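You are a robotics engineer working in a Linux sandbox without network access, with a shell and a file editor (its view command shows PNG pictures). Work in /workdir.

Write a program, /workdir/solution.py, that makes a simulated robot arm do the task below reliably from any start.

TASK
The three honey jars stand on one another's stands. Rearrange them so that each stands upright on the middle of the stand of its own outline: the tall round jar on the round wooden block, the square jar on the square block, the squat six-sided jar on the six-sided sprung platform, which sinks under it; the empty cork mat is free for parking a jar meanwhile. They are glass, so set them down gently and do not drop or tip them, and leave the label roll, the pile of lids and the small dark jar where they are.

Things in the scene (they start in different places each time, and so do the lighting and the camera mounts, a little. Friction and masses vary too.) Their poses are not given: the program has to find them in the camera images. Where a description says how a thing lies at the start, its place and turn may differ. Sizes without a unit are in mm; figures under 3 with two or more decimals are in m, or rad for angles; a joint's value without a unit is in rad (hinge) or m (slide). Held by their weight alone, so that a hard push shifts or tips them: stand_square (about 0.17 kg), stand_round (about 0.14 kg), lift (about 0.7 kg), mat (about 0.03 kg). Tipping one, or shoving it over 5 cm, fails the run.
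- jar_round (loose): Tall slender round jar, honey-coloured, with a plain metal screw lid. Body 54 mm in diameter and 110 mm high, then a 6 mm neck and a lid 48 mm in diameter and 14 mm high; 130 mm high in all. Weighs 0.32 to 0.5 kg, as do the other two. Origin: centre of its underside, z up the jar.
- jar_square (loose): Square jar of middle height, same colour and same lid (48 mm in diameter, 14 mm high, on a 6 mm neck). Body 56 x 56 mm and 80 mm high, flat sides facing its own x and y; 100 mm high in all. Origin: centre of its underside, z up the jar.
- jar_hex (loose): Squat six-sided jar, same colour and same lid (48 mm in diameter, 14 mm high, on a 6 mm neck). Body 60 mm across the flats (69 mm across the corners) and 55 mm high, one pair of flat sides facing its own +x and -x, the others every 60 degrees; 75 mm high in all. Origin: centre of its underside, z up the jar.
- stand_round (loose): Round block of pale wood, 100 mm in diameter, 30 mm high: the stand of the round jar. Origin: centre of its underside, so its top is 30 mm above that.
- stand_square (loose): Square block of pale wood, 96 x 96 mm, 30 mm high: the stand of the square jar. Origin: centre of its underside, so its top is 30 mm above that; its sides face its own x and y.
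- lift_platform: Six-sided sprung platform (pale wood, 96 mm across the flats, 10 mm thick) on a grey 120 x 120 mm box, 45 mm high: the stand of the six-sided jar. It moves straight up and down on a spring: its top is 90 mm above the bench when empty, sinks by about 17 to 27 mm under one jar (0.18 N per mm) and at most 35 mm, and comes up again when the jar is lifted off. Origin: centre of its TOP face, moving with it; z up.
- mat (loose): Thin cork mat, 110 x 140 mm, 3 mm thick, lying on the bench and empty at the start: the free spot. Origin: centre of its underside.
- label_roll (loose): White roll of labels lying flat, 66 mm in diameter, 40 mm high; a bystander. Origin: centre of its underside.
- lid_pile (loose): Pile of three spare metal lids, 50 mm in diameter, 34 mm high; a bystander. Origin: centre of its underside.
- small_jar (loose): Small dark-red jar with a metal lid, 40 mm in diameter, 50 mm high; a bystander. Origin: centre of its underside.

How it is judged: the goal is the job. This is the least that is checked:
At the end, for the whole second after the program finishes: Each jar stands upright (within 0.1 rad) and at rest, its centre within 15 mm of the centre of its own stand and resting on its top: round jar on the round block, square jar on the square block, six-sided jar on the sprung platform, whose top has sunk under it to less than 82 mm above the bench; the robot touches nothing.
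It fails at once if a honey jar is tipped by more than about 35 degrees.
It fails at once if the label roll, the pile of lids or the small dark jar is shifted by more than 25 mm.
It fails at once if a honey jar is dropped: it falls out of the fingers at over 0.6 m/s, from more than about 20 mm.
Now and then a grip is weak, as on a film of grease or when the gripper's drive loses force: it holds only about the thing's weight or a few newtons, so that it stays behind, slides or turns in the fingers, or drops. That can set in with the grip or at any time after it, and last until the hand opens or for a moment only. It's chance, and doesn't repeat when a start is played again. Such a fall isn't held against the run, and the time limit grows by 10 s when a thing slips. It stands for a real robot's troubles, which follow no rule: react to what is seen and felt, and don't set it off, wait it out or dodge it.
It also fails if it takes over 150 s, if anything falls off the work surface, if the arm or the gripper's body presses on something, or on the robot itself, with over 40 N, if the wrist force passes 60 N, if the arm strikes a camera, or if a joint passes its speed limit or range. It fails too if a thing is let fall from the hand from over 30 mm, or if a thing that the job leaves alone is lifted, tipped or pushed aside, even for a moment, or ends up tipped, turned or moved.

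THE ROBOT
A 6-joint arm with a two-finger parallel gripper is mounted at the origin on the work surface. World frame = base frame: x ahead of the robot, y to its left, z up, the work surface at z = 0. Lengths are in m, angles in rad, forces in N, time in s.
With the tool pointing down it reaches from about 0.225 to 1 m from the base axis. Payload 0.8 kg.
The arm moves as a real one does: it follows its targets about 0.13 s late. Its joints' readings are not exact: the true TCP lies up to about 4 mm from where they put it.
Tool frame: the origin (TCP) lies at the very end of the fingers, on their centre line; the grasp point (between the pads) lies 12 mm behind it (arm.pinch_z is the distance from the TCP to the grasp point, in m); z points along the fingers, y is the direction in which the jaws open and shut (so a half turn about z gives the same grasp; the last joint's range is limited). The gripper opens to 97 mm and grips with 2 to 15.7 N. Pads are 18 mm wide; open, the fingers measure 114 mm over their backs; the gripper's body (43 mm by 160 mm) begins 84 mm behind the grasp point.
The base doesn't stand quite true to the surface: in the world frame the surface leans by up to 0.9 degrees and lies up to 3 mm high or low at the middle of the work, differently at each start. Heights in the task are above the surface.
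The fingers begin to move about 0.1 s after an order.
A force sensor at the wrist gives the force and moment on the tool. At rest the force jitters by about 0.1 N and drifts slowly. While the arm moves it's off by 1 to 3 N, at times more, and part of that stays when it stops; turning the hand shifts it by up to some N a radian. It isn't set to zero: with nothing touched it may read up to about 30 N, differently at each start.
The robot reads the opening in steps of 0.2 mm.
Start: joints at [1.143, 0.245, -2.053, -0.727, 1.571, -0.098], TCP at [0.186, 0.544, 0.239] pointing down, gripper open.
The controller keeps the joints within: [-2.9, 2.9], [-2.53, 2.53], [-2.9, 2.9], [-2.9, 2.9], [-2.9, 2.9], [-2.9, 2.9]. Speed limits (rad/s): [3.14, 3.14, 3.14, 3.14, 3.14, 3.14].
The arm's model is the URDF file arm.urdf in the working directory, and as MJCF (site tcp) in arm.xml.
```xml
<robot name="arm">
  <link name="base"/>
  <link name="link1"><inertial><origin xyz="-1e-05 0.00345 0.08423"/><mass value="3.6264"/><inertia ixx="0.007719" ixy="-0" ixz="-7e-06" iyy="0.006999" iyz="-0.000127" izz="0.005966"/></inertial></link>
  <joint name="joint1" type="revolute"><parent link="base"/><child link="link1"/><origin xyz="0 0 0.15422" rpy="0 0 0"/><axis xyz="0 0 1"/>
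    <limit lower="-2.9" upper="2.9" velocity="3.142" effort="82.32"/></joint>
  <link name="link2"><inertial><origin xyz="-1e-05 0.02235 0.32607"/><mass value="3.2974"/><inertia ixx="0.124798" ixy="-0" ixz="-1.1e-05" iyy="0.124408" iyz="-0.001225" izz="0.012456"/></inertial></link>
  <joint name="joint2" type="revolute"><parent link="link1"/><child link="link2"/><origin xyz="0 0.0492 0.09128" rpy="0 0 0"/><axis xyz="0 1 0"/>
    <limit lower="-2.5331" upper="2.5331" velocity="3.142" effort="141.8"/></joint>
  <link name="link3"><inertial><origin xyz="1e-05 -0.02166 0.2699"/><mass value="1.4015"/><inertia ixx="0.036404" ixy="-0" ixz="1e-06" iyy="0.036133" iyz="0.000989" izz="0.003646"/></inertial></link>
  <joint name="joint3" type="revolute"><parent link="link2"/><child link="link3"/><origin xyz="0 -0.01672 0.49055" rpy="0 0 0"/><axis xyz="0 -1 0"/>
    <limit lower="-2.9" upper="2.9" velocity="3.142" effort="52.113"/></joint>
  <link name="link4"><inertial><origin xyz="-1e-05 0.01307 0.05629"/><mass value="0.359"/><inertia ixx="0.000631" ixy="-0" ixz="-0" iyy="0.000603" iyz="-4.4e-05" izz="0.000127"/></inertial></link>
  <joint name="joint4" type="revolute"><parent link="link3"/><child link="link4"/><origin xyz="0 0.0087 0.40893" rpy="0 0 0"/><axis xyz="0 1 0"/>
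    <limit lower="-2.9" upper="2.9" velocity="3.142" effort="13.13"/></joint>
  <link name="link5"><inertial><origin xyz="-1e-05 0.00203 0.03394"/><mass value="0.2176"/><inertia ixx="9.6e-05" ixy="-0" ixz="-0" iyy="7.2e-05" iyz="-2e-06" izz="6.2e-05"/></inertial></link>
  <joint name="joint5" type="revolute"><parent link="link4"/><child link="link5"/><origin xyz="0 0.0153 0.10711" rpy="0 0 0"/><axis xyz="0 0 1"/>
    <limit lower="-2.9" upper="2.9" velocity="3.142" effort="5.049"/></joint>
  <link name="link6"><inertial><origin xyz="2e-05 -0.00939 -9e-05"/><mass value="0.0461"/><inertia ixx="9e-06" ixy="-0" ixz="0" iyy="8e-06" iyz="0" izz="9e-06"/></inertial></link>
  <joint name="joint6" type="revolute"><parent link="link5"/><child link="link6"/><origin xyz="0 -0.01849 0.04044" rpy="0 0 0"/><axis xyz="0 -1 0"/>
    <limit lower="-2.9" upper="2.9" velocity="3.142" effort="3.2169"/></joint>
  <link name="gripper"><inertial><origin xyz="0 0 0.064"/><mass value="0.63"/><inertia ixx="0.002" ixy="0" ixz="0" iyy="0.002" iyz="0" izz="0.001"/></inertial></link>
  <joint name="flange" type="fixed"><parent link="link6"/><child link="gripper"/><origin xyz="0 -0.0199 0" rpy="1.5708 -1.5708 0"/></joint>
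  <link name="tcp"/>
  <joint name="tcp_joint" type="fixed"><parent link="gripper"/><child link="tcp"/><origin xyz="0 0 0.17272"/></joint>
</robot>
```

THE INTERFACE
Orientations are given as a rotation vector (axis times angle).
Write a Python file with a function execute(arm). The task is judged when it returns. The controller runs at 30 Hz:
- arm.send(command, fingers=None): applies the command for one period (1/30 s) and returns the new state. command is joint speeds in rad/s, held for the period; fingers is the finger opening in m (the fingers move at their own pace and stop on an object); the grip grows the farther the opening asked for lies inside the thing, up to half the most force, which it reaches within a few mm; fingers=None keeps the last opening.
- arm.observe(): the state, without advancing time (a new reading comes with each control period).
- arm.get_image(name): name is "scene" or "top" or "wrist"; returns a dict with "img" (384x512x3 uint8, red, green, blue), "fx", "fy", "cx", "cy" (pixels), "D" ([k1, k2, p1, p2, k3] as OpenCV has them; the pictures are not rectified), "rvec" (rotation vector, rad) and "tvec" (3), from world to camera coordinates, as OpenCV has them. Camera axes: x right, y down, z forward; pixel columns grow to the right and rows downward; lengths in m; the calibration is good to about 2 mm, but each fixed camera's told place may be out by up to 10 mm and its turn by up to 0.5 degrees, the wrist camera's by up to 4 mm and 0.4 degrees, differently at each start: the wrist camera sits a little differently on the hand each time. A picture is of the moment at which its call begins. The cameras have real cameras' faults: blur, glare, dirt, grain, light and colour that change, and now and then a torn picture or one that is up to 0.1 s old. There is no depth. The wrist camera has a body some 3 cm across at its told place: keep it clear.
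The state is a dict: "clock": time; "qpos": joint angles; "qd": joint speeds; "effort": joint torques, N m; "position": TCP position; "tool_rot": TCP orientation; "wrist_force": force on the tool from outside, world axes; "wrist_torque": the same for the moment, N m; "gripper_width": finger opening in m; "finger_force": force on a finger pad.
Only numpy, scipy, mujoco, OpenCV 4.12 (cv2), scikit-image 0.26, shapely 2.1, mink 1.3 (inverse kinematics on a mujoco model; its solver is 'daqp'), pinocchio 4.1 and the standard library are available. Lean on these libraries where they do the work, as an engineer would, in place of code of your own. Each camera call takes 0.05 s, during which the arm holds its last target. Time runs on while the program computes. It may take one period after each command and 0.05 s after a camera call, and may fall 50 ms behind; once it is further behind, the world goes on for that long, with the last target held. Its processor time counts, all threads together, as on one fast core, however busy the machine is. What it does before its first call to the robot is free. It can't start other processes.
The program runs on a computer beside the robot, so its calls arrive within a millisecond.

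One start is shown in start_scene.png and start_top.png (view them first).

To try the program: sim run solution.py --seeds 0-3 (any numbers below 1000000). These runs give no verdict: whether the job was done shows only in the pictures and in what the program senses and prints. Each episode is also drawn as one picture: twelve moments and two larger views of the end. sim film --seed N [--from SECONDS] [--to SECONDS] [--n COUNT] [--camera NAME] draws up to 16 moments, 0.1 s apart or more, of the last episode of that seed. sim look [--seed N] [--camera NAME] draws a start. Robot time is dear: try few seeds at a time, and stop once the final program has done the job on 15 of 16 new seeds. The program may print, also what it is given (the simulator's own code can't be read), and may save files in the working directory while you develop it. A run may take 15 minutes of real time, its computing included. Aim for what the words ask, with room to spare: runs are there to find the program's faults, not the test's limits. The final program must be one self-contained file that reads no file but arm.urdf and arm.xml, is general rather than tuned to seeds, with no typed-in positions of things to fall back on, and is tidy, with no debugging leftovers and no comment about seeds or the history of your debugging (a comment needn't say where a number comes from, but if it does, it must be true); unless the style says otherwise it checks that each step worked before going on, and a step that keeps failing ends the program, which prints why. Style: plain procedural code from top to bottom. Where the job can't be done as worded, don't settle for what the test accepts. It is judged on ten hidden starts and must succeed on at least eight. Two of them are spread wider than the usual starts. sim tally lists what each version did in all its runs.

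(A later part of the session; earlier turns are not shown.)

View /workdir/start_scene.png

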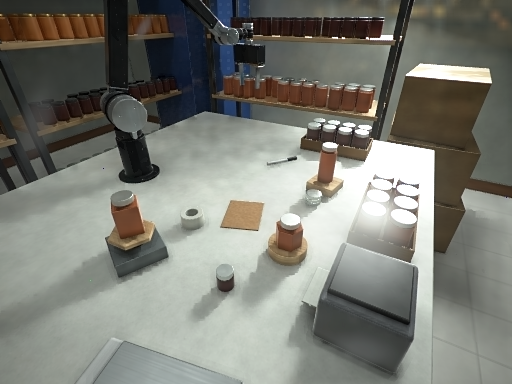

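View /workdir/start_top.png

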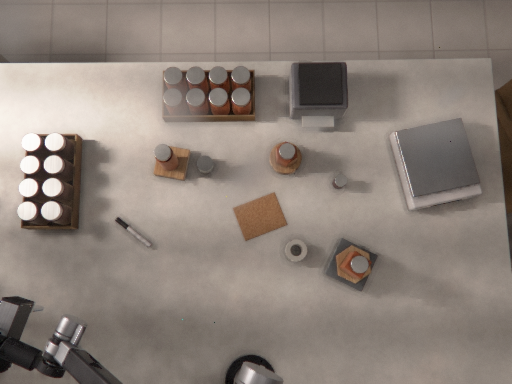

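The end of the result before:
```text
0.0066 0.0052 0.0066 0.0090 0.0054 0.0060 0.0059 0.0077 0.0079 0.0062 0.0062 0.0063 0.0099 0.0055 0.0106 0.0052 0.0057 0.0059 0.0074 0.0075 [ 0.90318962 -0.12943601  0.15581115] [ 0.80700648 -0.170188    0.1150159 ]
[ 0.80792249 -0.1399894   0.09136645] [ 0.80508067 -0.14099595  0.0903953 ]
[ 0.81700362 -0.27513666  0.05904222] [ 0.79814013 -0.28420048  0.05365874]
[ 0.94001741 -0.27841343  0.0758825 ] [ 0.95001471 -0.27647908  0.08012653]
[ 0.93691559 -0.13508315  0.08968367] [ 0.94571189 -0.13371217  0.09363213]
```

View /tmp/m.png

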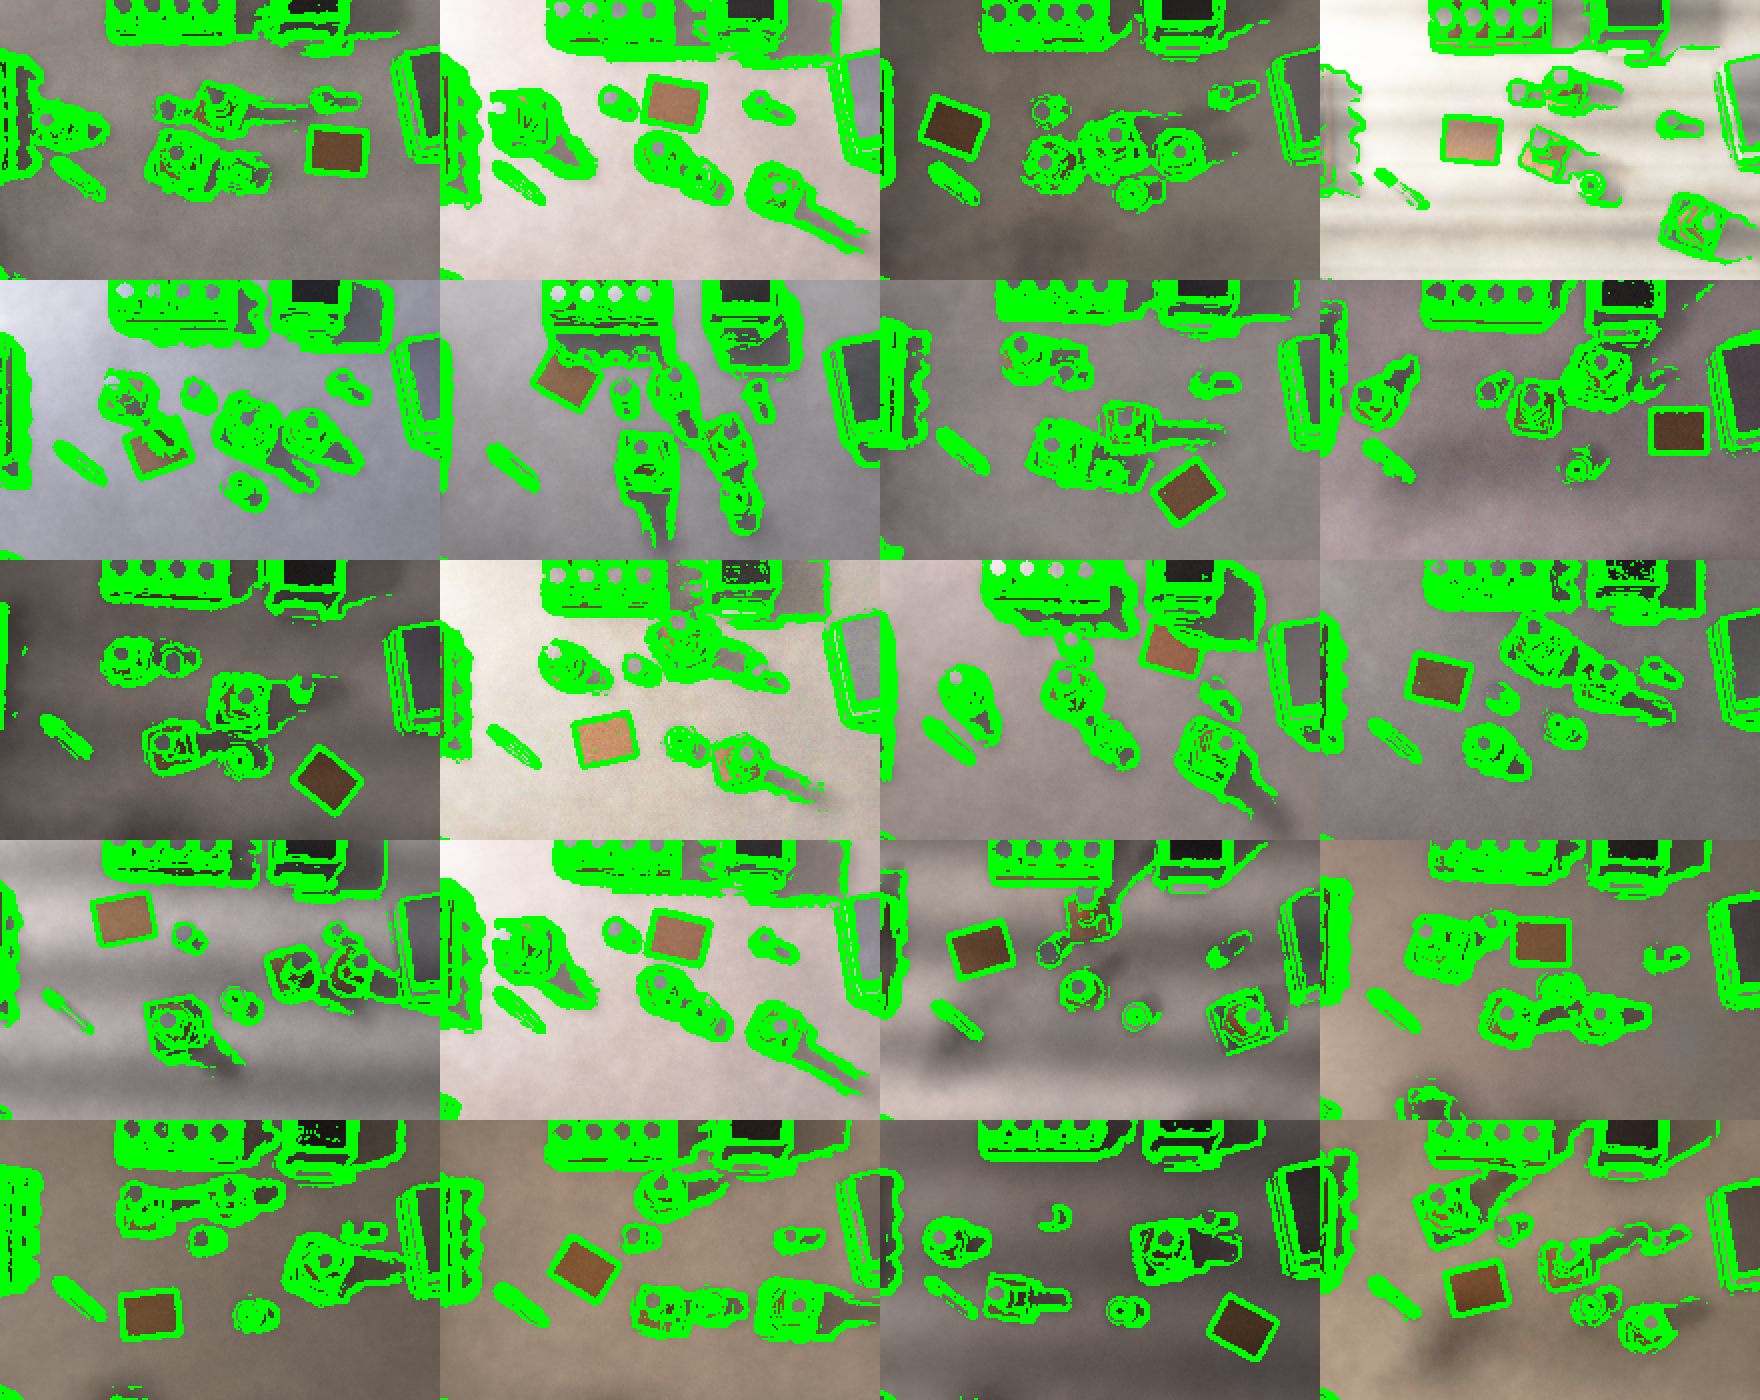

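```bash
cd /workdir; cat > solution.py <<'E'
"""Put each of three honey jars on the stand of its own outline.

The top camera gives the rough places of the stands and the mat, and shows where the bench
is clear. The wrist camera measures each stand and jar from two sides. Jars are carried low,
watched for slipping, set down by feel and then measured again.

A pose is [x, y, z, yaw]: of the TCP (pointing down), of a jar's underside or of a stand's top.
"""
import itertools

import cv2
import mink
import mujoco
import numpy as np
import shapely
from scipy import ndimage
from scipy.optimize import least_squares
from scipy.spatial.transform import Rotation
from skimage.feature import peak_local_max
from skimage.filters import threshold_otsu
from skimage.graph import route_through_array
from skimage.measure import find_contours

cv2.setNumThreads(1)


def regular_plan(sides, across):
    """Corners of a regular polygon, `across` wide over its flats, with one flat facing +x."""
    angles = (np.arange(sides) + 0.5) * 2 * np.pi / sides
    return across / 2 / np.cos(np.pi / sides) * np.c_[np.cos(angles), np.sin(angles)]


# period: the turn after which the outline repeats (0 if round).
# grip: height of the fingertips over the jar's underside; the pads then hold above its middle.
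JARS = {
    "hex": dict(plan=regular_plan(6, 0.060), period=np.pi / 3, width=0.060, body=0.055, grip=0.023),
    "square": dict(plan=regular_plan(4, 0.056), period=np.pi / 2, width=0.056, body=0.080, grip=0.040),
    "round": dict(plan=regular_plan(32, 0.054), period=0, width=0.054, body=0.110, grip=0.065),
}
# top: height over the bench under a jar. spring: the most it rises when the jar is taken off.
STANDS = {
    "hex": dict(plan=regular_plan(6, 0.096), period=np.pi / 3, thick=0.010, top=0.068, spring=0.027),
    "square": dict(plan=regular_plan(4, 0.096), period=np.pi / 2, thick=0.030, top=0.030, spring=0),
    "round": dict(plan=regular_plan(32, 0.100), period=0, thick=0.030, top=0.030, spring=0),
    "mat": dict(plan=regular_plan(4, 1) * [0.110, 0.140], period=np.pi, thick=0.003, top=0.003, spring=0),
}
LID = regular_plan(32, 0.048)
NECK, CAP = 0.006, 0.020    # the lid's underside and top, over a jar's body
RIM = 0.015                 # where the lid's edge shows from above, over a jar's body
WEIGHTS = (3.1, 4.9)        # N, lightest and heaviest jar

DT = 1 / 30
LOOK_Z = 0.26               # TCP height for looking and for moving with an empty hand
CARRY_Z = 0.068             # a carried jar's underside over the bench: clears every bystander
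CLEARANCE = 0.015
CARRY_SPEED = 0.14
HAND_RISE = 0.095           # from the TCP up to the gripper's body
JAW_ROOM = 0.025            # opening beyond a jar's width
SQUEEZE = 0.030             # opening asked for while holding a jar
SLIP_LIMIT = 0.006
CENTRED = 0.008
GOOD_STAND, GOOD_LID = 0.33, 0.55
MAX_SETBACKS = 6

CELL = 0.005
GRID = np.dstack(np.meshgrid(np.arange(0, 1.05, CELL), np.arange(-0.85, 0.85, CELL), indexing="ij"))


def turn(yaw):
    return np.array([[np.cos(yaw), -np.sin(yaw)], [np.sin(yaw), np.cos(yaw)]])


def bearing(point):
    return np.arctan2(point[1], point[0])


def apart(a, b):
    """Horizontal distance between points or poses."""
    return np.linalg.norm(a[..., :2] - b[..., :2], axis=-1)


def raised(pose, height):
    return pose + [0, 0, height, 0]


# ---------------------------------------------------------------- motion

def connect(arm):
    state = arm.observe()
    tool = Rotation.from_rotvec(state["tool_rot"]).as_matrix()
    return dict(arm=arm,
                joints=mink.Configuration(mujoco.MjModel.from_xml_path("arm.xml"), np.array(state["qpos"])),
                task=mink.FrameTask("tcp", "site", position_cost=1.0, orientation_cost=0.3),
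                pose=np.r_[state["position"], bearing(tool[:, 0])],
                mount_error=np.zeros(2))


def step(robot, pose, fingers=None):
    """Command a TCP pose for one control period and return the new state."""
    joints, task = robot["joints"], robot["task"]
    before = joints.q
    down = mink.SO3.from_rpy_radians(np.pi, 0, pose[3])
    task.set_target(mink.SE3.from_rotation_and_translation(down, pose[:3]))
    for _ in range(2):
        joints.integrate_inplace(mink.solve_ik(joints, [task], DT, "daqp", damping=1e-6), DT)
    robot["pose"] = np.array(pose)
    return robot["arm"].send((joints.q - before) / DT, fingers)


def settle(robot, seconds=0.35, fingers=None):
    """Hold still, and return the upward wrist force at the end."""
    states = [step(robot, robot["pose"], fingers) for _ in range(round(seconds / DT))]
    return np.mean([state["wrist_force"][2] for state in states[-4:]])


def move(robot, goal, speed=0.45, fingers=None, force_limit=None):
    """Sweep smoothly round the base to `goal`. False if something pushed back on the way."""
    start, end = [np.r_[np.hypot(*p[:2]), bearing(p), p[2], p[3] - bearing(p)] for p in (robot["pose"], goal)]
    distance = np.linalg.norm(goal[:3] - robot["pose"][:3])
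    seconds = max(1.6 * distance / speed, 1.6 * np.sqrt(distance), np.abs(end - start).max() / 1.3, 0.2)
    rest = robot["arm"].observe()["wrist_force"][2]
    for phase in np.linspace(0, np.pi, round(seconds / DT) + 1)[1:]:
        radius, angle, z, twist = start + (end - start) * (1 - np.cos(phase)) / 2
        state = step(robot, np.r_[radius * turn(angle)[:, 0], z, angle + twist], fingers)
        if force_limit and state["wrist_force"][2] - rest > force_limit:
            return False
    return True


def work_fingers(robot, start, end):
    for opening in np.linspace(start, end, 15):
        step(robot, robot["pose"], opening)


def rise(robot):
    move(robot, np.r_[robot["pose"][:2], LOOK_Z, robot["pose"][3]], speed=0.3)


# ---------------------------------------------------------------- pictures

def take_view(robot, camera, count=3):
    """A rectified median of pictures, as white-balanced colour cues with the camera's geometry."""
    shots = [robot["arm"].get_image(camera) for _ in range(count)]
    shot = shots[-1]
    lens = np.array([[shot["fx"], 0, shot["cx"]], [0, shot["fy"], shot["cy"]], [0, 0, 1]])
    rotation = Rotation.from_rotvec(shot["rvec"]).as_matrix()
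    eye = -rotation.T @ shot["tvec"]
    if camera == "wrist":
        eye[:2] -= turn(robot["pose"][3]) @ robot["mount_error"]

    image = np.median([s["img"] for s in shots], axis=0) if count > 1 else shot["img"]
    image = cv2.undistort(image.astype(np.float32), lens, np.asarray(shot["D"]))
    image = cv2.GaussianBlur(image, (0, 0), 1)
    sample = image[40:-40:4, 40:-40:4].reshape(-1, 3) + 1
    image /= np.median(sample / sample.mean(1, keepdims=True), axis=0)
    red, green, blue = cv2.split(image)
    log_image = cv2.log(image + 15)
    return dict(eye=eye, matrix=lens @ rotation,
                warm=(red - blue) / (red + blue + 12),               # high on wood, cork and honey
                hue=(red - green) / np.maximum(red - blue, 4),       # higher on honey than on wood
                slopes=[cv2.Sobel(log_image, -1, dx, 1 - dx, scale=1 / 8) for dx in (1, 0)])


def project(view, points):
    pixels = (points - view["eye"]) @ view["matrix"].T
    return pixels[..., :2] / pixels[..., 2:]


def on_grid(view, field):
    """A picture-sized field, resampled on the bench grid."""
    pixels = project(view, np.dstack([GRID, np.full(GRID.shape[:2], 0.02)]))
    return cv2.remap(field, pixels.astype(np.float32), None, cv2.INTER_LINEAR)


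def ring_mean(field, inner, outer):
    """Mean of a grid field between two distances from each cell."""
    reach = round(outer / CELL)
    radius = np.hypot(*np.mgrid[-reach:reach + 1, -reach:reach + 1]) * CELL
    kernel = (radius >= inner) & (radius < outer)
    return cv2.filter2D(field.astype(np.float32), -1, kernel / kernel.sum())


def find_sites(view):
    """Places of the four best stand-sized warm patches in reach, from left to right."""
    warm = on_grid(view, view["warm"])
    tint = cv2.resize(ndimage.median_filter(warm[::5, ::5], 11), warm.shape[::-1])
    patch = np.clip((warm - np.minimum(tint, 0.06) - 0.03) / 0.06, 0, 1)
    score = cv2.GaussianBlur(ring_mean(patch, 0, 0.06) - 1.5 * ring_mean(patch, 0.08, 0.105), (0, 0), 2)
    peaks = [GRID[i, j] for i, j in peak_local_max(score, min_distance=14, threshold_abs=0.3)]
    return sorted([xy for xy in peaks if 0.25 < np.hypot(*xy) < 0.88][:4], key=bearing, reverse=True)


def find_clutter(view):
    """Per grid cell, the share of edges in a jar-sized patch of bench: 0 where it is bare."""
    edges = on_grid(view, np.hypot(*[slope.mean(2) for slope in view["slopes"]]))
    return ring_mean(edges > max(0.02, 3.5 * np.median(edges[edges > 0])), 0, 0.055)


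# ---------------------------------------------------------------- shapes in pictures

def silhouette(view, plan, pose, low, high):
    """Outline, in pixels, of an upright prism."""
    flat = plan @ turn(pose[3]).T + pose[:2]
    pixels = project(view, np.vstack([np.c_[flat, np.full(len(flat), pose[2] + z)] for z in (low, high)]))
    return pixels[cv2.convexHull(pixels.astype(np.float32), returnPoints=False)[:, 0]]


def outside(outline, points):
    """How far points lie outside a convex outline; negative inside."""
    edges = np.roll(outline, -1, axis=0) - outline
    normals = edges[:, ::-1] * [1, -1] / np.linalg.norm(edges, axis=1, keepdims=True)
    return (points @ normals.T - (outline * normals).sum(1)).max(1)


def outside_jar(view, kind, pose, points):
    """How far points lie outside a jar's body, and outside its lid."""
    body = JARS[kind]["body"]
    return (outside(silhouette(view, JARS[kind]["plan"], pose, 0, body), points),
            outside(silhouette(view, LID, pose, body + NECK, body + CAP), points))


def agreement(distances):
    """About the share of the pixel distances that are near zero."""
    return np.sum(1 / (1 + (distances / 1.5) ** 2)) / max(len(distances), 50)


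def trace_borders(view, xy):
    """Add to the view the border points of the warm patch at `xy`, and of the honey in it."""
    warm = view["warm"]

    def column(radius, height):
        outline = silhouette(view, regular_plan(16, 2 * radius), np.r_[xy, 0, 0], 0, height)
        return cv2.fillConvexPoly(np.zeros(warm.shape, np.uint8), outline.astype(np.int32), 1) > 0

    core, near = column(0.04, 0.07), column(0.105, 0.05) | column(0.055, 0.17)
    level = max(0.8 * np.percentile(warm[core], 75), 0.08)
    patch = np.minimum(warm / np.clip(ndimage.maximum_filter(warm, 9), 0.6 * level, level), 1) - 0.5
    labels, count = ndimage.label((patch > 0) & near)
    central = np.bincount(labels[core], minlength=count + 1) > 0.15 * np.bincount(labels.ravel())
    blob = central[labels] & (labels > 0)
    inner = ndimage.binary_erosion(blob, iterations=2)
    region = ndimage.binary_dilation(blob, iterations=3) & near
    hue = np.clip(view["hue"], 0.3, 0.85)
    split = threshold_otsu(hue[inner]) if inner.any() else 1
    for name, field in (("patch", patch), ("honey", np.minimum(patch, 5 * (hue - split)))):
        lines = [line for line in find_contours(field, 0, mask=region) if len(line) > 25]
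        view[name] = np.vstack(lines + [np.zeros((0, 2))])[::3, ::-1]


def fit_stand(views, kind, xy, jar=None):
    """Fit a stand to the patch's border, less what `jar` (kind, pose) hides: (quality, pose)."""
    shape = STANDS[kind]
    borders = [view["patch"] for view in views]
    if jar:
        borders = [b[np.minimum(*outside_jar(view, *jar, b)) > 3] for view, b in zip(views, borders)]

    def residual(pose):
        distances = [outside(silhouette(view, shape["plan"], pose, -shape["thick"], 0), border)
                     for view, border in zip(views, borders)]
        return np.concatenate(distances + [[0.01 * pose[3]]])    # the last term pins a round stand's yaw

    span = np.array([0.1, 0.1, 0.018 + shape["spring"] / 3, np.inf])
    fits = []
    for yaw in np.arange(0, shape["period"] or 0.1, 0.53):
        pose = np.r_[xy, shape["top"], yaw]
        bounds = (pose - span, pose + span)
        for scale in (6, 1.5):
            pose = least_squares(residual, pose, bounds=bounds, loss="cauchy", f_scale=scale,
                                 x_scale=[1, 1, 3, 30], max_nfev=15, ftol=1e-3).x
        fits.append((agreement(residual(pose)), pose))
    return max(fits, key=lambda fit: fit[0])


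def find_rim(views, centre, reach, pitch):
    """The lid centre, within `reach` of `centre`, whose rim lies best on edges: (quality, centre)."""
    axes = [c + pitch * np.arange(-round(r / pitch), round(r / pitch) + 1) for c, r in zip(centre, reach)]
    centres = np.stack(np.meshgrid(*axes), -1).reshape(-1, 3)
    quality = np.zeros(len(centres))
    for view in views:
        rims = project(view, centres[:, None] + np.c_[LID, np.zeros(len(LID))]).astype(np.float32)
        normals = rims - rims.mean(1, keepdims=True)
        normals /= np.linalg.norm(normals, axis=2, keepdims=True)
        du, dv = [cv2.remap(slope, rims, None, cv2.INTER_LINEAR) for slope in view["slopes"]]
        edge = np.linalg.norm(du * normals[..., :1] + dv * normals[..., 1:], axis=2)
        quality += (edge / (edge + 0.05)).mean(1) / len(views)
    return quality.max(), centres[quality.argmax()]


def fit_jar(views, kind, foot, reach=0.03, depth=0.002):
    """Place a jar near `foot` by its lid and turn it by its body: (lid quality, body quality, pose)."""
    shape = JARS[kind]
    rim = np.array([0, 0, shape["body"] + RIM])
    centre = foot + rim
    for span, pitch in (([reach, reach, depth], 0.002), ([0.003] * 3, 0.001), ([0.001] * 3, 0.00033)):
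        quality, centre = find_rim(views, centre, span, pitch)

    def body_quality(pose):
        distances = [outside_jar(view, kind, pose, view["honey"]) for view in views]
        return agreement(np.concatenate([body[lid > 2] for body, lid in distances]))

    pose = max((np.r_[centre - rim, yaw] for yaw in np.arange(0, shape["period"] or 0.01, 0.02)),
               key=body_quality)
    return quality, body_quality(pose), pose


# ---------------------------------------------------------------- measuring the scene

def look(robot, xy, twist=0.0):
    """Two wrist views of the place `xy`, one from each side, clear of the fingers."""
    yaw = bearing(xy) + twist
    posts = [np.r_[xy + turn(yaw) @ [-0.035, side], LOOK_Z, yaw] for side in (0.040, -0.050)]
    views = []
    for post in sorted(posts, key=lambda post: apart(post, robot["pose"])):
        move(robot, post, fingers=0.097)
        settle(robot)
        views.append(take_view(robot, "wrist"))
    for view in views:
        trace_borders(view, xy)
    return views


def identify_stand(views, xy):
    """(kind, pose) of the stand seen at `xy`, or (None, None)."""
    fits = {kind: fit_stand(views, kind, xy) for kind in STANDS}
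    kind = max(fits, key=lambda kind: fits[kind][0])
    quality, pose = fits[kind]
    return (kind, pose) if quality > (0.5 if kind == "mat" else GOOD_STAND) else (None, None)


def calibrate_mount(robot, sites):
    """Look at one stand with the hand turned both ways: the camera's offset changes sign."""
    for xy in sites:
        (kind, left), (again, right) = [identify_stand(look(robot, xy, twist), xy)
                                        for twist in (np.pi / 2, -np.pi / 2)]
        if kind and kind == again and apart(left, right) < 0.025:
            robot["mount_error"] = turn(bearing(xy) + np.pi / 2).T @ (left - right)[:2] / 2
            return
    raise RuntimeError("no stand could be seen well enough to calibrate the wrist camera")


def propose_sites(robot, sites):
    """The top camera's sites, then, for as long as more are wanted, those seen from the raised wrist."""
    yield from sites
    for angle in (-0.5, 0.0, 0.5):
        move(robot, np.r_[0.55 * turn(angle)[:, 0], 0.45, angle])
        settle(robot)
        yield from find_sites(take_view(robot, "wrist"))


def survey(robot, sites):
    """Measure the three stands, the mat and the jars: ({kind: pose}, {kind: pose})."""
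    stands, readings = {}, []
    for xy in propose_sites(robot, sites):
        if any(apart(xy, pose) < 0.08 for pose in stands.values()):
            continue
        for twist in (0.0, 0.9):
            views = look(robot, xy, twist)
            kind, pose = identify_stand(views, xy)
            if kind is None or kind in stands:
                continue
            if kind != "mat":
                fits = {jar: fit_jar(views, jar, pose[:3]) for jar in JARS}
                best = max(fits, key=lambda jar: fits[jar][0])
                if fits[best][0] < GOOD_LID:
                    continue
                readings.append(fits)
                pose = fit_stand(views, kind, pose[:2], (best, fits[best][2]))[1]
            stands[kind] = pose
            break
        if len(stands) == len(STANDS):
            order = max(itertools.permutations(JARS), key=lambda kinds: sum(
                fits[jar][0] + 0.2 * fits[jar][1] for fits, jar in zip(readings, kinds)))
            return stands, {jar: fits[jar][2] for fits, jar in zip(readings, order)}
    raise RuntimeError(f"could not find these stands: {sorted(set(STANDS) - set(stands))}")


def measure_again(robot, scene, kind):
    """Find the jar that has just left the hand, and the stand under it, and update the scene."""
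    xy = robot["pose"][:2]
    rise(robot)
    for twist, reach in ((0.0, 0.03), (0.9, 0.07), (-0.9, 0.07)):
        views = look(robot, xy, twist)
        nearby = [name for name, pose in scene["stands"].items() if apart(pose, xy) < reach + 0.05]
        levels = [scene["stands"][name][2] for name in nearby] + [scene["bench"]]
        quality, _, pose = max((fit_jar(views, kind, np.r_[xy, z], reach, 0.006) for z in levels),
                               key=lambda fit: fit[0] + 0.2 * fit[1])
        if quality < GOOD_LID:
            continue
        xy = pose[:2]
        under = [name for name in nearby if apart(scene["stands"][name], pose) < 0.04]
        fits = {name: fit_stand(views, name, scene["stands"][name][:2], (kind, pose)) for name in under}
        if all(fit[0] > GOOD_STAND for fit in fits.values()):
            scene["jars"][kind] = pose
            scene["stands"].update({name: fit[1] for name, fit in fits.items()})
            return
    raise RuntimeError(f"the {kind} jar cannot be seen standing where it left the hand")


# ---------------------------------------------------------------- planning

def choose_move(scene):
    """The next (jar, stand), or None once every jar is at home."""
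    jars, stands = scene["jars"], scene["stands"]

    def free(stand, jar):
        return all(apart(jars[other], stands[stand]) > 0.085 for other in JARS if other != jar)

    away = [jar for jar in JARS if apart(jars[jar], stands[jar]) > CENTRED]
    if not away:
        return None
    for jar in away:
        if free(jar, jar):
            return jar, jar
    for jar in away:
        blocking = any(apart(jars[jar], stands[other]) <= 0.085 for other in away if other != jar)
        if blocking and free("mat", jar):
            return jar, "mat"
    raise RuntimeError("no stand is free for any of the misplaced jars")


def hand_pose(scene, kind, foot, yaws):
    """TCP pose on a jar standing at `foot`: near radial, and with room to the other jars."""
    others = [pose for other, pose in scene["jars"].items() if other != kind]

    def awkwardness(yaw):
        ends = foot[:2] + np.array([[0, 0.08], [0, -0.08], [0.08, 0]]) @ turn(yaw).T
        room = min(apart(ends, pose).min() for pose in others)
        return abs(yaw - bearing(foot)) + 60 * max(0, 0.085 - room)

    yaw = min((yaw for yaw in yaws if abs(yaw - bearing(foot)) < 1.7), key=awkwardness)
    return np.r_[foot[:2], foot[2] + JARS[kind]["grip"], yaw]


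def safe_height(scene, kind, points):
    """Lowest TCP height at which the carried jar and the hand clear everything at `points`."""
    grip = JARS[kind]["grip"]
    hills = [(pose, 0.11, pose[2] + STANDS[name]["spring"] + grip) for name, pose in scene["stands"].items()]
    for other, pose in scene["jars"].items():
        if other != kind:
            top = pose[2] + JARS[other]["body"] + CAP
            hills += [(pose, 0.095, top + grip), (pose, 0.125, top - HAND_RISE)]
    height = np.full(points.shape[:-1], scene["bench"] + CARRY_Z + grip)
    for pose, radius, top in hills:
        height = np.maximum(height, top + CLEARANCE - 4 * np.maximum(apart(points, pose) - radius, 0))
    return height


def plan_route(scene, kind, start, goal):
    """TCP poses from over `start` to over `goal`, keeping low and over bare bench where it can."""
    places = np.array([start[:2]] + [pose[:2] for pose in scene["stands"].values()])
    inward = 0.3 * places / np.linalg.norm(places, axis=1, keepdims=True)
    region = shapely.MultiPoint(np.vstack([places, inward])).convex_hull.buffer(0.03)
    allowed = shapely.contains_xy(region, GRID[..., 0], GRID[..., 1]) & (np.linalg.norm(GRID, axis=2) > 0.25)
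    height = safe_height(scene, kind, GRID)
    cost = np.where(allowed, 1 + 6 * np.sqrt(scene["clutter"]) + 200 * (height - height.min()), 1000)
    cells = route_through_array(cost, grid_cell(start), grid_cell(goal))[0]

    xy = np.vstack([[start[:2]] * 12, GRID[tuple(np.transpose(cells))][1:-1], [goal[:2]] * 12])
    xy = ndimage.gaussian_filter1d(xy, 3, axis=0, mode="nearest")
    z = ndimage.uniform_filter1d(ndimage.maximum_filter1d(safe_height(scene, kind, xy), 5), 5)
    along = np.r_[0, np.cumsum(apart(xy[1:], xy[:-1]) + 1e-6)]
    return np.c_[xy, z, np.interp(along, along[[0, -1]], [start[3], goal[3]])]


def grid_cell(point):
    return tuple(np.round((point[:2] - GRID[0, 0]) / CELL).astype(int))


def nearest_refuge(scene, kind, route, here, start, goal):
    """Where on the route a slipping jar can be put down soonest: (poses leading there, TCP pose at rest)."""
    now = np.linalg.norm(route[:, :3] - here[:3], axis=1).argmin()
    spots = {0: start, len(route) - 1: goal}
    things = list(scene["stands"].values()) + [pose for other, pose in scene["jars"].items() if other != kind]
    for index, pose in enumerate(route):
        if scene["clutter"][grid_cell(pose)] < 0.01 and min(apart(pose, thing) for thing in things) > 0.115:
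            spots[index] = np.r_[pose[:2], scene["bench"] + JARS[kind]["grip"], pose[3]]
    there = min(spots, key=lambda index: apart(route[index], here))
    return (route[now:there + 1] if there >= now else route[there:now + 1][::-1]), spots[there]


# ---------------------------------------------------------------- handling a jar

def lid_in_hand(robot, guess, reach):
    """Centre of the held jar's lid, in the hand's upright frame, searched for near `guess`."""
    state = robot["arm"].observe()
    view = take_view(robot, "wrist", count=1)
    axes = Rotation.from_rotvec(state["tool_rot"]).as_matrix() * [1, -1, -1]
    view.update(eye=axes.T @ (view["eye"] - state["position"]), matrix=view["matrix"] @ axes)
    return find_rim([view], guess, reach, 0.0015)[1]


def grasp(robot, kind, pose):
    """Come down over a jar and close on it. Returns a record of the grip, or None if it is not held."""
    shape = JARS[kind]
    opening = shape["width"] + JAW_ROOM
    move(robot, np.r_[pose[:2], LOOK_Z - 0.02, pose[3]], fingers=opening)
    settle(robot, 0.2)
    if not move(robot, pose, speed=0.17, force_limit=8):
        return None
    tare = settle(robot)
    work_fingers(robot, opening, shape["width"] - 0.008)
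    settle(robot, 0.3, SQUEEZE)
    state = robot["arm"].observe()
    if abs(state["gripper_width"] - shape["width"]) > 0.004 or state["finger_force"] < 5:
        return None
    lid = lid_in_hand(robot, [0, 0, shape["body"] + CAP - shape["grip"]], [0.006, 0.003, 0.006])
    return dict(width=state["gripper_width"], tare=tare, lid=lid, weight=WEIGHTS[0], slid=0.0)


def is_lost(state):
    return state["gripper_width"] < 0.044


def is_slipping(robot, grip, state, use_camera):
    """Whether the grip has weakened or the jar has moved in it; notes how far it has slid."""
    if use_camera:
        for _ in range(2):    # a bad picture should not stop a good carry
            shift = lid_in_hand(robot, grip["lid"] - [0, 0, 0.018], [0.0075, 0, 0.021]) - grip["lid"]
            if np.linalg.norm(shift) < SLIP_LIMIT:
                break
        else:
            grip["slid"] = max(-shift[2], 0)
            return True
    return abs(state["gripper_width"] - grip["width"]) > 0.0025 or state["finger_force"] < 5


def carry(robot, grip, poses, speed, watch=True):
    """Take the held jar through `poses`. Stops and returns False if it is lost or, if watched, slips."""
    poses = np.vstack([robot["pose"], poses])
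    along = np.r_[0, np.cumsum(np.linalg.norm(np.diff(poses, axis=0) * [1, 1, 1, 0.12], axis=1) + 1e-6)]
    done, pace = 0.0, 0.0
    for tick in itertools.count(1):
        pace = min(pace + 0.4 * DT, speed, np.sqrt(0.8 * (along[-1] - done)))
        done = min(done + pace * DT, along[-1])
        state = step(robot, np.array([np.interp(done, along, axis) for axis in poses.T]))
        arrived = done >= along[-1]
        if is_lost(state) or watch and is_slipping(robot, grip, state, tick % 8 == 0 or arrived):
            return False
        if arrived:
            return True


def set_down(robot, grip, rest):
    """Lower the jar, slowly near the expected TCP pose `rest`, until its weight leaves the wrist."""
    forces = [settle(robot, 0.3)] * 4
    unloaded = forces[0] + grip["weight"] - 0.5
    while np.mean(forces[-4:]) < unloaded and robot["pose"][2] > rest[2] - 0.015:
        speed = np.clip(2.5 * (robot["pose"][2] - rest[2] - grip["slid"] - 0.005), 0.009, 0.06)
        state = step(robot, raised(robot["pose"], -speed * DT))
        if is_lost(state):
            return
        forces.append(state["wrist_force"][2])
    settle(robot, 0.15)


def release(robot, kind):
    width = robot["arm"].observe()["gripper_width"]
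    work_fingers(robot, width - 0.003, max(width, JARS[kind]["width"]) + JAW_ROOM)
    settle(robot, 0.25)


def transfer(robot, scene, kind, stand):
    """Move a jar to a stand, or, if it slips, to the nearest safe place. Ends with the fingers open."""
    jar, target = scene["jars"][kind], scene["stands"][stand]
    period = JARS[kind]["period"] or 0.1
    start = hand_pose(scene, kind, jar, jar[3] + np.pi / 2 + period * np.arange(-60, 60))
    goal = hand_pose(scene, kind, target, bearing(target) + 0.1 * np.arange(-16, 17))
    route = plan_route(scene, kind, start, goal)

    grip = grasp(robot, kind, start)
    if grip is None:
        print(f"no firm grip on the {kind} jar")
        release(robot, kind)
        return

    held = carry(robot, grip, route[:1], 0.07)
    if held:
        weight = grip["tare"] - settle(robot, 0.4)
        grip["weight"] = np.clip(weight, *WEIGHTS)
        held = weight > 1.5 and carry(robot, grip, route, CARRY_SPEED)
    if not held:
        print(f"the {kind} jar slipped in the fingers")
        way, goal = nearest_refuge(scene, kind, route, robot["pose"], start, goal)
        if apart(goal, robot["pose"]) > 0.005:
            carry(robot, grip, raised(way, grip["slid"]), CARRY_SPEED, watch=False)
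    if not is_lost(robot["arm"].observe()):
        set_down(robot, grip, goal)
    release(robot, kind)


# ---------------------------------------------------------------- the job

def rearrange(robot):
    top = take_view(robot, "top")
    sites = find_sites(top)
    calibrate_mount(robot, sites)
    stands, jars = survey(robot, sites)

    # The mat, seen by both cameras, registers the top camera's clutter map.
    offset = min((stands["mat"][:2] - xy for xy in sites), key=np.linalg.norm)
    clutter = ndimage.shift(find_clutter(top), offset / CELL * (np.linalg.norm(offset) < 0.04), order=1)
    bench = np.mean([pose[2] - STANDS[name]["top"] for name, pose in stands.items()])
    scene = dict(stands=stands, jars=jars, bench=bench, clutter=clutter.clip(0))

    setbacks = 0
    while (task := choose_move(scene)) is not None:
        kind, stand = task
        transfer(robot, scene, kind, stand)
        measure_again(robot, scene, kind)
        error = apart(jars[kind], stands[stand])
        print(f"the {kind} jar stands {1000 * error:.1f} mm from the middle of the {stand} stand")
        setbacks += error > CENTRED
        if setbacks >= MAX_SETBACKS:
            raise RuntimeError(f"{setbacks} moves went wrong, the last with the {kind} jar")


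def execute(arm):
    try:
        rearrange(connect(arm))
        print("done: every jar is on its own stand")
    except RuntimeError as reason:
        print(f"stopped: {reason}")
E
cat > dbg_tail.py <<'E'

import pickle as _pk
np.set_printoptions(precision=4,suppress=True,linewidth=200)
_L=dict(steps=[],shots=[],ev=[]);_A=[None]
def _wrap(name,show=None):
    f=globals()[name]
    def g(*a,**k):
        t=_A[0].observe()['clock'];r=f(*a,**k)
        if show: print('  [%.1f-%.1f] %s %s'%(t,_A[0].observe()['clock'],name,show(a,r)))
        _L['ev'].append((t,name,r if name in('plan_route','lid_in_hand','fit_jar','fit_stand','find_clutter','nearest_refuge') else None));return r
    globals()[name]=g
_step=step
def step(robot,pose,fingers=None):
    s=_step(robot,pose,fingers);_L['steps'].append((np.array(pose),s));return s
_wrap('calibrate_mount',lambda a,r:a[0]['mount_error']);_wrap('survey',lambda a,r:r)
_wrap('grasp',lambda a,r:r);_wrap('carry',lambda a,r:(r,round(float(a[1]['weight']),2),a[1]['slid']))
_wrap('set_down',lambda a,r:'z-rest %.4f'%(a[0]['arm'].observe()['position'][2]-a[2][2]))
_wrap('measure_again',lambda a,r:a[1]['jars'][a[2]])
for _n in('plan_route','lid_in_hand','fit_jar','fit_stand','find_clutter','nearest_refuge','look'):_wrap(_n)
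class _P:
    def __init__(s,a): s.a=a;s.send=a.send;s.observe=a.observe
    def get_image(s,n):
        st=s.a.observe();r=s.a.get_image(n);_L['shots'].append((n,st,r));return r
_ex=execute
def execute(arm):
    _A[0]=arm
    try:_ex(_P(arm))
    finally:
        f='data/r%d.pkl'%(_L['shots'][0][2]['img'].sum()%1000000);print(f);_pk.dump(_L,open(f,'wb'))
E
cat solution.py dbg_tail.py > dbg.py; sim run dbg.py --seeds 0-1
```

```text
seed 0: stopped at 87.91 s: the program stopped with an error, or used up its computing time (87.91 s, 2.23 s of it while the program computed)
  peaks (forces smoothed over 0.04 s; joint_speed as a share of its limit): {'wrist_N': 12.94, 'joint_speed': 0.65}
  printed:
    Traceback (most recent call last):
      File "/workdir/dbg.py", line 651, in execute
        f='data/r%d.pkl'%(_L['shots'][0][2]['img'].sum()%1000000);print(f);_pk.dump(_L,open(f,'wb'))
                                                                           ~~~~~~~~^^^^^^^^^^^^^^^^^
    OSError: [Errno 27] File too large
      [0.1-7.8] calibrate_mount [-0.003  -0.0015]
      [7.8-17.5] survey ({'round': array([ 0.5551,  0.1533,  0.0301, -0.0032]), 'mat': array([ 0.4313,  0.0065,  0.0056, -0.4178]), 'square': array([ 0.5543, -0.0974,  0.0335, -0.4852]), 'hex': array([ 0.4142, -0.233 ,  0.0714,  0.2264])}, {'hex': array([0.5571, 0.1544, 0.0341, 0.42  ]), 'round': array([ 0.5491, -0.1049,  0.0303,  0.    ]), 'square': array([ 0.4155, -0.2316,  0.071 ,  0.84  ])})
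      [17.5-22.2] grasp {'width': 0.060088, 'tare': np.float64(-8.94238058798553), 'lid': array([-0.003 , -0.0015,  0.046 ]), 'weight': 3.1, 'slid': 0.0}
      [22.2-23.0] carry (True, 3.1, 0.0)
      [23.4-25.5] carry (True, 4.83, 0.0)
      [25.5-28.3] set_down z-rest 0.0011
      [29.1-32.3] measure_again [0.4323 0.0068 0.0079 0.58  ]
    the hex jar stands 1.2 mm from the middle of the mat stand
      [32.3-35.7] grasp {'width': 0.053824, 'tare': np.float64(-8.834066037281598), 'lid': array([ 0.0045, -0.0015,  0.062 ]), 'weight': 3.1, 'slid': 0.0}
      [35.7-36.1] carry (False, 3.1, np.float64(0.010500000000000002))
    the round jar slipped in the fingers
      [36.1-38.2] set_down z-rest 0.0013
      [38.9-41.7] measure_again [ 0.5521 -0.1059  0.0315  0.    ]
    the round jar stands 259.2 mm from the middle of the round stand
      [41.8-44.9] grasp {'width': 0.053824, 'tare': np.float64(-8.969343360215866), 'lid': array([ 0.006, -0.003,  0.062]), 'weight': 3.1, 'slid': 0.0}
      [44.9-45.3] carry (False, 3.1, np.float64(0.025500000000000002))
    the round jar slipped in the fingers
      [45.3-47.5] set_down z-rest 0.0008
      [48.2-51.0] measure_again [ 0.5538 -0.1059  0.0318  0.    ]
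    the round jar stands 259.2 mm from the middle of the round stand
      [51.0-54.2] grasp {'width': 0.053824, 'tare': np.float64(-8.883131269809166), 'lid': array([ 0.006, -0.003,  0.062]), 'weight': 3.1, 'slid': 0.0}
      [54.2-54.5] carry (False, 3.1, np.float64(0.022500000000000006))
    the round jar slipped in the fingers
      [54.5-56.7] set_down z-rest 0.0009
      [57.5-60.2] measure_again [ 0.5554 -0.1059  0.032   0.    ]
    the round jar stands 259.2 mm from the middle of the round stand
      [60.2-63.4] grasp {'width': 0.053824, 'tare': np.float64(-8.874887814028806), 'lid': array([ 0.006, -0.003,  0.062]), 'weight': 3.1, 'slid': 0.0}
      [63.4-63.7] carry (False, 3.1, np.float64(0.022500000000000006))
    the round jar slipped in the fingers
      [63.7-65.9] set_down z-rest 0.0009
      [66.7-69.4] measure_again [ 0.5571 -0.1059  0.032   0.    ]
    the round jar stands 259.2 mm from the middle of the round stand
      [69.4-72.6] grasp {'width': 0.053824, 'tare': np.float64(-8.922315470524792), 'lid': array([ 0.0045, -0.0015,  0.0605]), 'weight': 3.1, 'slid': 0.0}
      [72.6-72.9] carry (False, 3.1, np.float64(0.015))
    the round jar slipped in the fingers
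      [72.9-75.1] set_down z-rest 0.0009
      [75.9-78.6] measure_again [ 0.5584 -0.1059  0.0312  0.    ]
    the round jar stands 259.2 mm from the middle of the round stand
      [78.6-81.8] grasp {'width': 0.053824, 'tare': np.float64(-8.878319002656047), 'lid': array([ 0.006, -0.003,  0.062]), 'weight': 3.1, 'slid': 0.0}
      [81.8-82.2] carry (False, 3.1, np.float64(0.022500000000000006))
    the round jar slipped in the fingers
      [82.2-84.3] set_down z-rest 0.0008
      [85.1-87.9] measure_again [ 0.5601 -0.1059  0.0318  0.    ]
    the round jar stands 259.2 mm from the middle of the round stand
    stopped: 6 moves went wrong, the last with the round jar
    data/r828557.pkl
seed 1: stopped at 89.27 s: the program stopped with an error, or used up its computing time (89.27 s, 2.22 s of it while the program computed)
  peaks (forces smoothed over 0.04 s; joint_speed as a share of its limit): {'wrist_N': 7.81, 'joint_speed': 0.64}
  printed:
    Traceback (most recent call last):
      File "/workdir/dbg.py", line 651, in execute
        f='data/r%d.pkl'%(_L['shots'][0][2]['img'].sum()%1000000);print(f);_pk.dump(_L,open(f,'wb'))
                                                                           ~~~~~~~~^^^^^^^^^^^^^^^^^
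    OSError: [Errno 27] File too large
      [0.1-7.8] calibrate_mount [-0.0028  0.0016]
      [7.8-17.9] survey ({'mat': array([ 0.6658,  0.2166, -0.002 , -0.5274]), 'hex': array([ 0.4599,  0.0159,  0.0749, -0.0932]), 'round': array([ 0.6476, -0.0517,  0.0264, -0.019 ]), 'square': array([ 0.5073, -0.185 ,  0.0427,  0.4426])}, {'square': array([0.4686, 0.0222, 0.0668, 1.54  ]), 'hex': array([ 0.6453, -0.0573,  0.0249,  0.04  ]), 'round': array([ 0.5031, -0.1828,  0.0315,  0.    ])})
      [17.9-21.9] grasp {'width': 0.059856, 'tare': np.float64(-2.2990777880492246), 'lid': array([0.   , 0.   , 0.052]), 'weight': 3.1, 'slid': 0.0}
      [21.9-22.6] carry (False, 3.1, np.float64(0.029999999999999995))
    the hex jar slipped in the fingers
      [22.6-23.1] set_down z-rest 0.0345
      [23.9-26.7] measure_again [ 0.6466 -0.056   0.0264  0.06  ]
    the hex jar stands 273.3 mm from the middle of the mat stand
      [26.7-30.3] grasp {'width': 0.059856, 'tare': np.float64(-2.2659654510562524), 'lid': array([-0.003,  0.   ,  0.046]), 'weight': 3.1, 'slid': 0.0}
      [30.3-31.2] carry (True, 3.1, 0.0)
      [31.6-34.5] carry (True, 4.1, 0.0)
      [34.5-37.4] set_down z-rest 0.0019
      [38.2-41.4] measure_again [0.6664 0.218  0.0003 0.86  ]
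    the hex jar stands 1.8 mm from the middle of the mat stand
      [41.4-45.5] grasp {'width': 0.053824, 'tare': np.float64(-2.128563975151945), 'lid': array([0.0045, 0.    , 0.059 ]), 'weight': 3.1, 'slid': 0.0}
      [45.5-45.9] carry (False, 3.1, np.float64(0.005999999999999998))
    the round jar slipped in the fingers
      [45.9-48.0] set_down z-rest 0.0004
      [48.8-51.6] measure_again [ 0.5048 -0.1825  0.0327  0.    ]
    the round jar stands 193.4 mm from the middle of the round stand
      [51.6-54.8] grasp {'width': 0.053824, 'tare': np.float64(-2.1673482995047406), 'lid': array([0.006 , 0.0015, 0.059 ]), 'weight': 3.1, 'slid': 0.0}
      [54.8-55.7] carry (False, 3.1, 0)
    the round jar slipped in the fingers
      [55.7-58.1] set_down z-rest 0.0008
      [58.9-61.7] measure_again [ 0.5058 -0.1815  0.0307  0.    ]
    the round jar stands 192.0 mm from the middle of the round stand
      [61.7-64.9] grasp {'width': 0.053824, 'tare': np.float64(-2.1229235373980027), 'lid': array([0.0045, 0.    , 0.059 ]), 'weight': 3.1, 'slid': 0.0}
      [64.9-65.2] carry (False, 3.1, np.float64(0.005999999999999998))
    the round jar slipped in the fingers
      [65.2-67.4] set_down z-rest 0.0008
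      [68.1-70.9] measure_again [ 0.5075 -0.1805  0.0306  0.    ]
    the round jar stands 190.1 mm from the middle of the round stand
      [70.9-74.1] grasp {'width': 0.053824, 'tare': np.float64(-2.0908116194512334), 'lid': array([0.0045, 0.    , 0.059 ]), 'weight': 3.1, 'slid': 0.0}
      [74.1-74.5] carry (False, 3.1, np.float64(0.005999999999999998))
    the round jar slipped in the fingers
      [74.5-76.6] set_down z-rest 0.0008
      [77.4-80.2] measure_again [ 0.5091 -0.1795  0.0299  0.    ]
    the round jar stands 188.2 mm from the middle of the round stand
      [80.2-83.4] grasp {'width': 0.053824, 'tare': np.float64(-2.087669561529741), 'lid': array([0.0045, 0.    , 0.059 ]), 'weight': 3.1, 'slid': 0.0}
      [83.4-83.8] carry (False, 3.1, 0)
    the round jar slipped in the fingers
      [83.8-85.7] set_down z-rest 0.0008
      [86.5-89.3] measure_again [ 0.5115 -0.1788  0.0302  0.    ]
    the round jar stands 186.0 mm from the middle of the round stand
    stopped: 6 moves went wrong, the last with the round jar
    data/r610131.pkl
seed 0 drawn, picture: /workdir/pics/film_9_0.png
seed 1 drawn, picture: /workdir/pics/film_9_1.png
2 run
```

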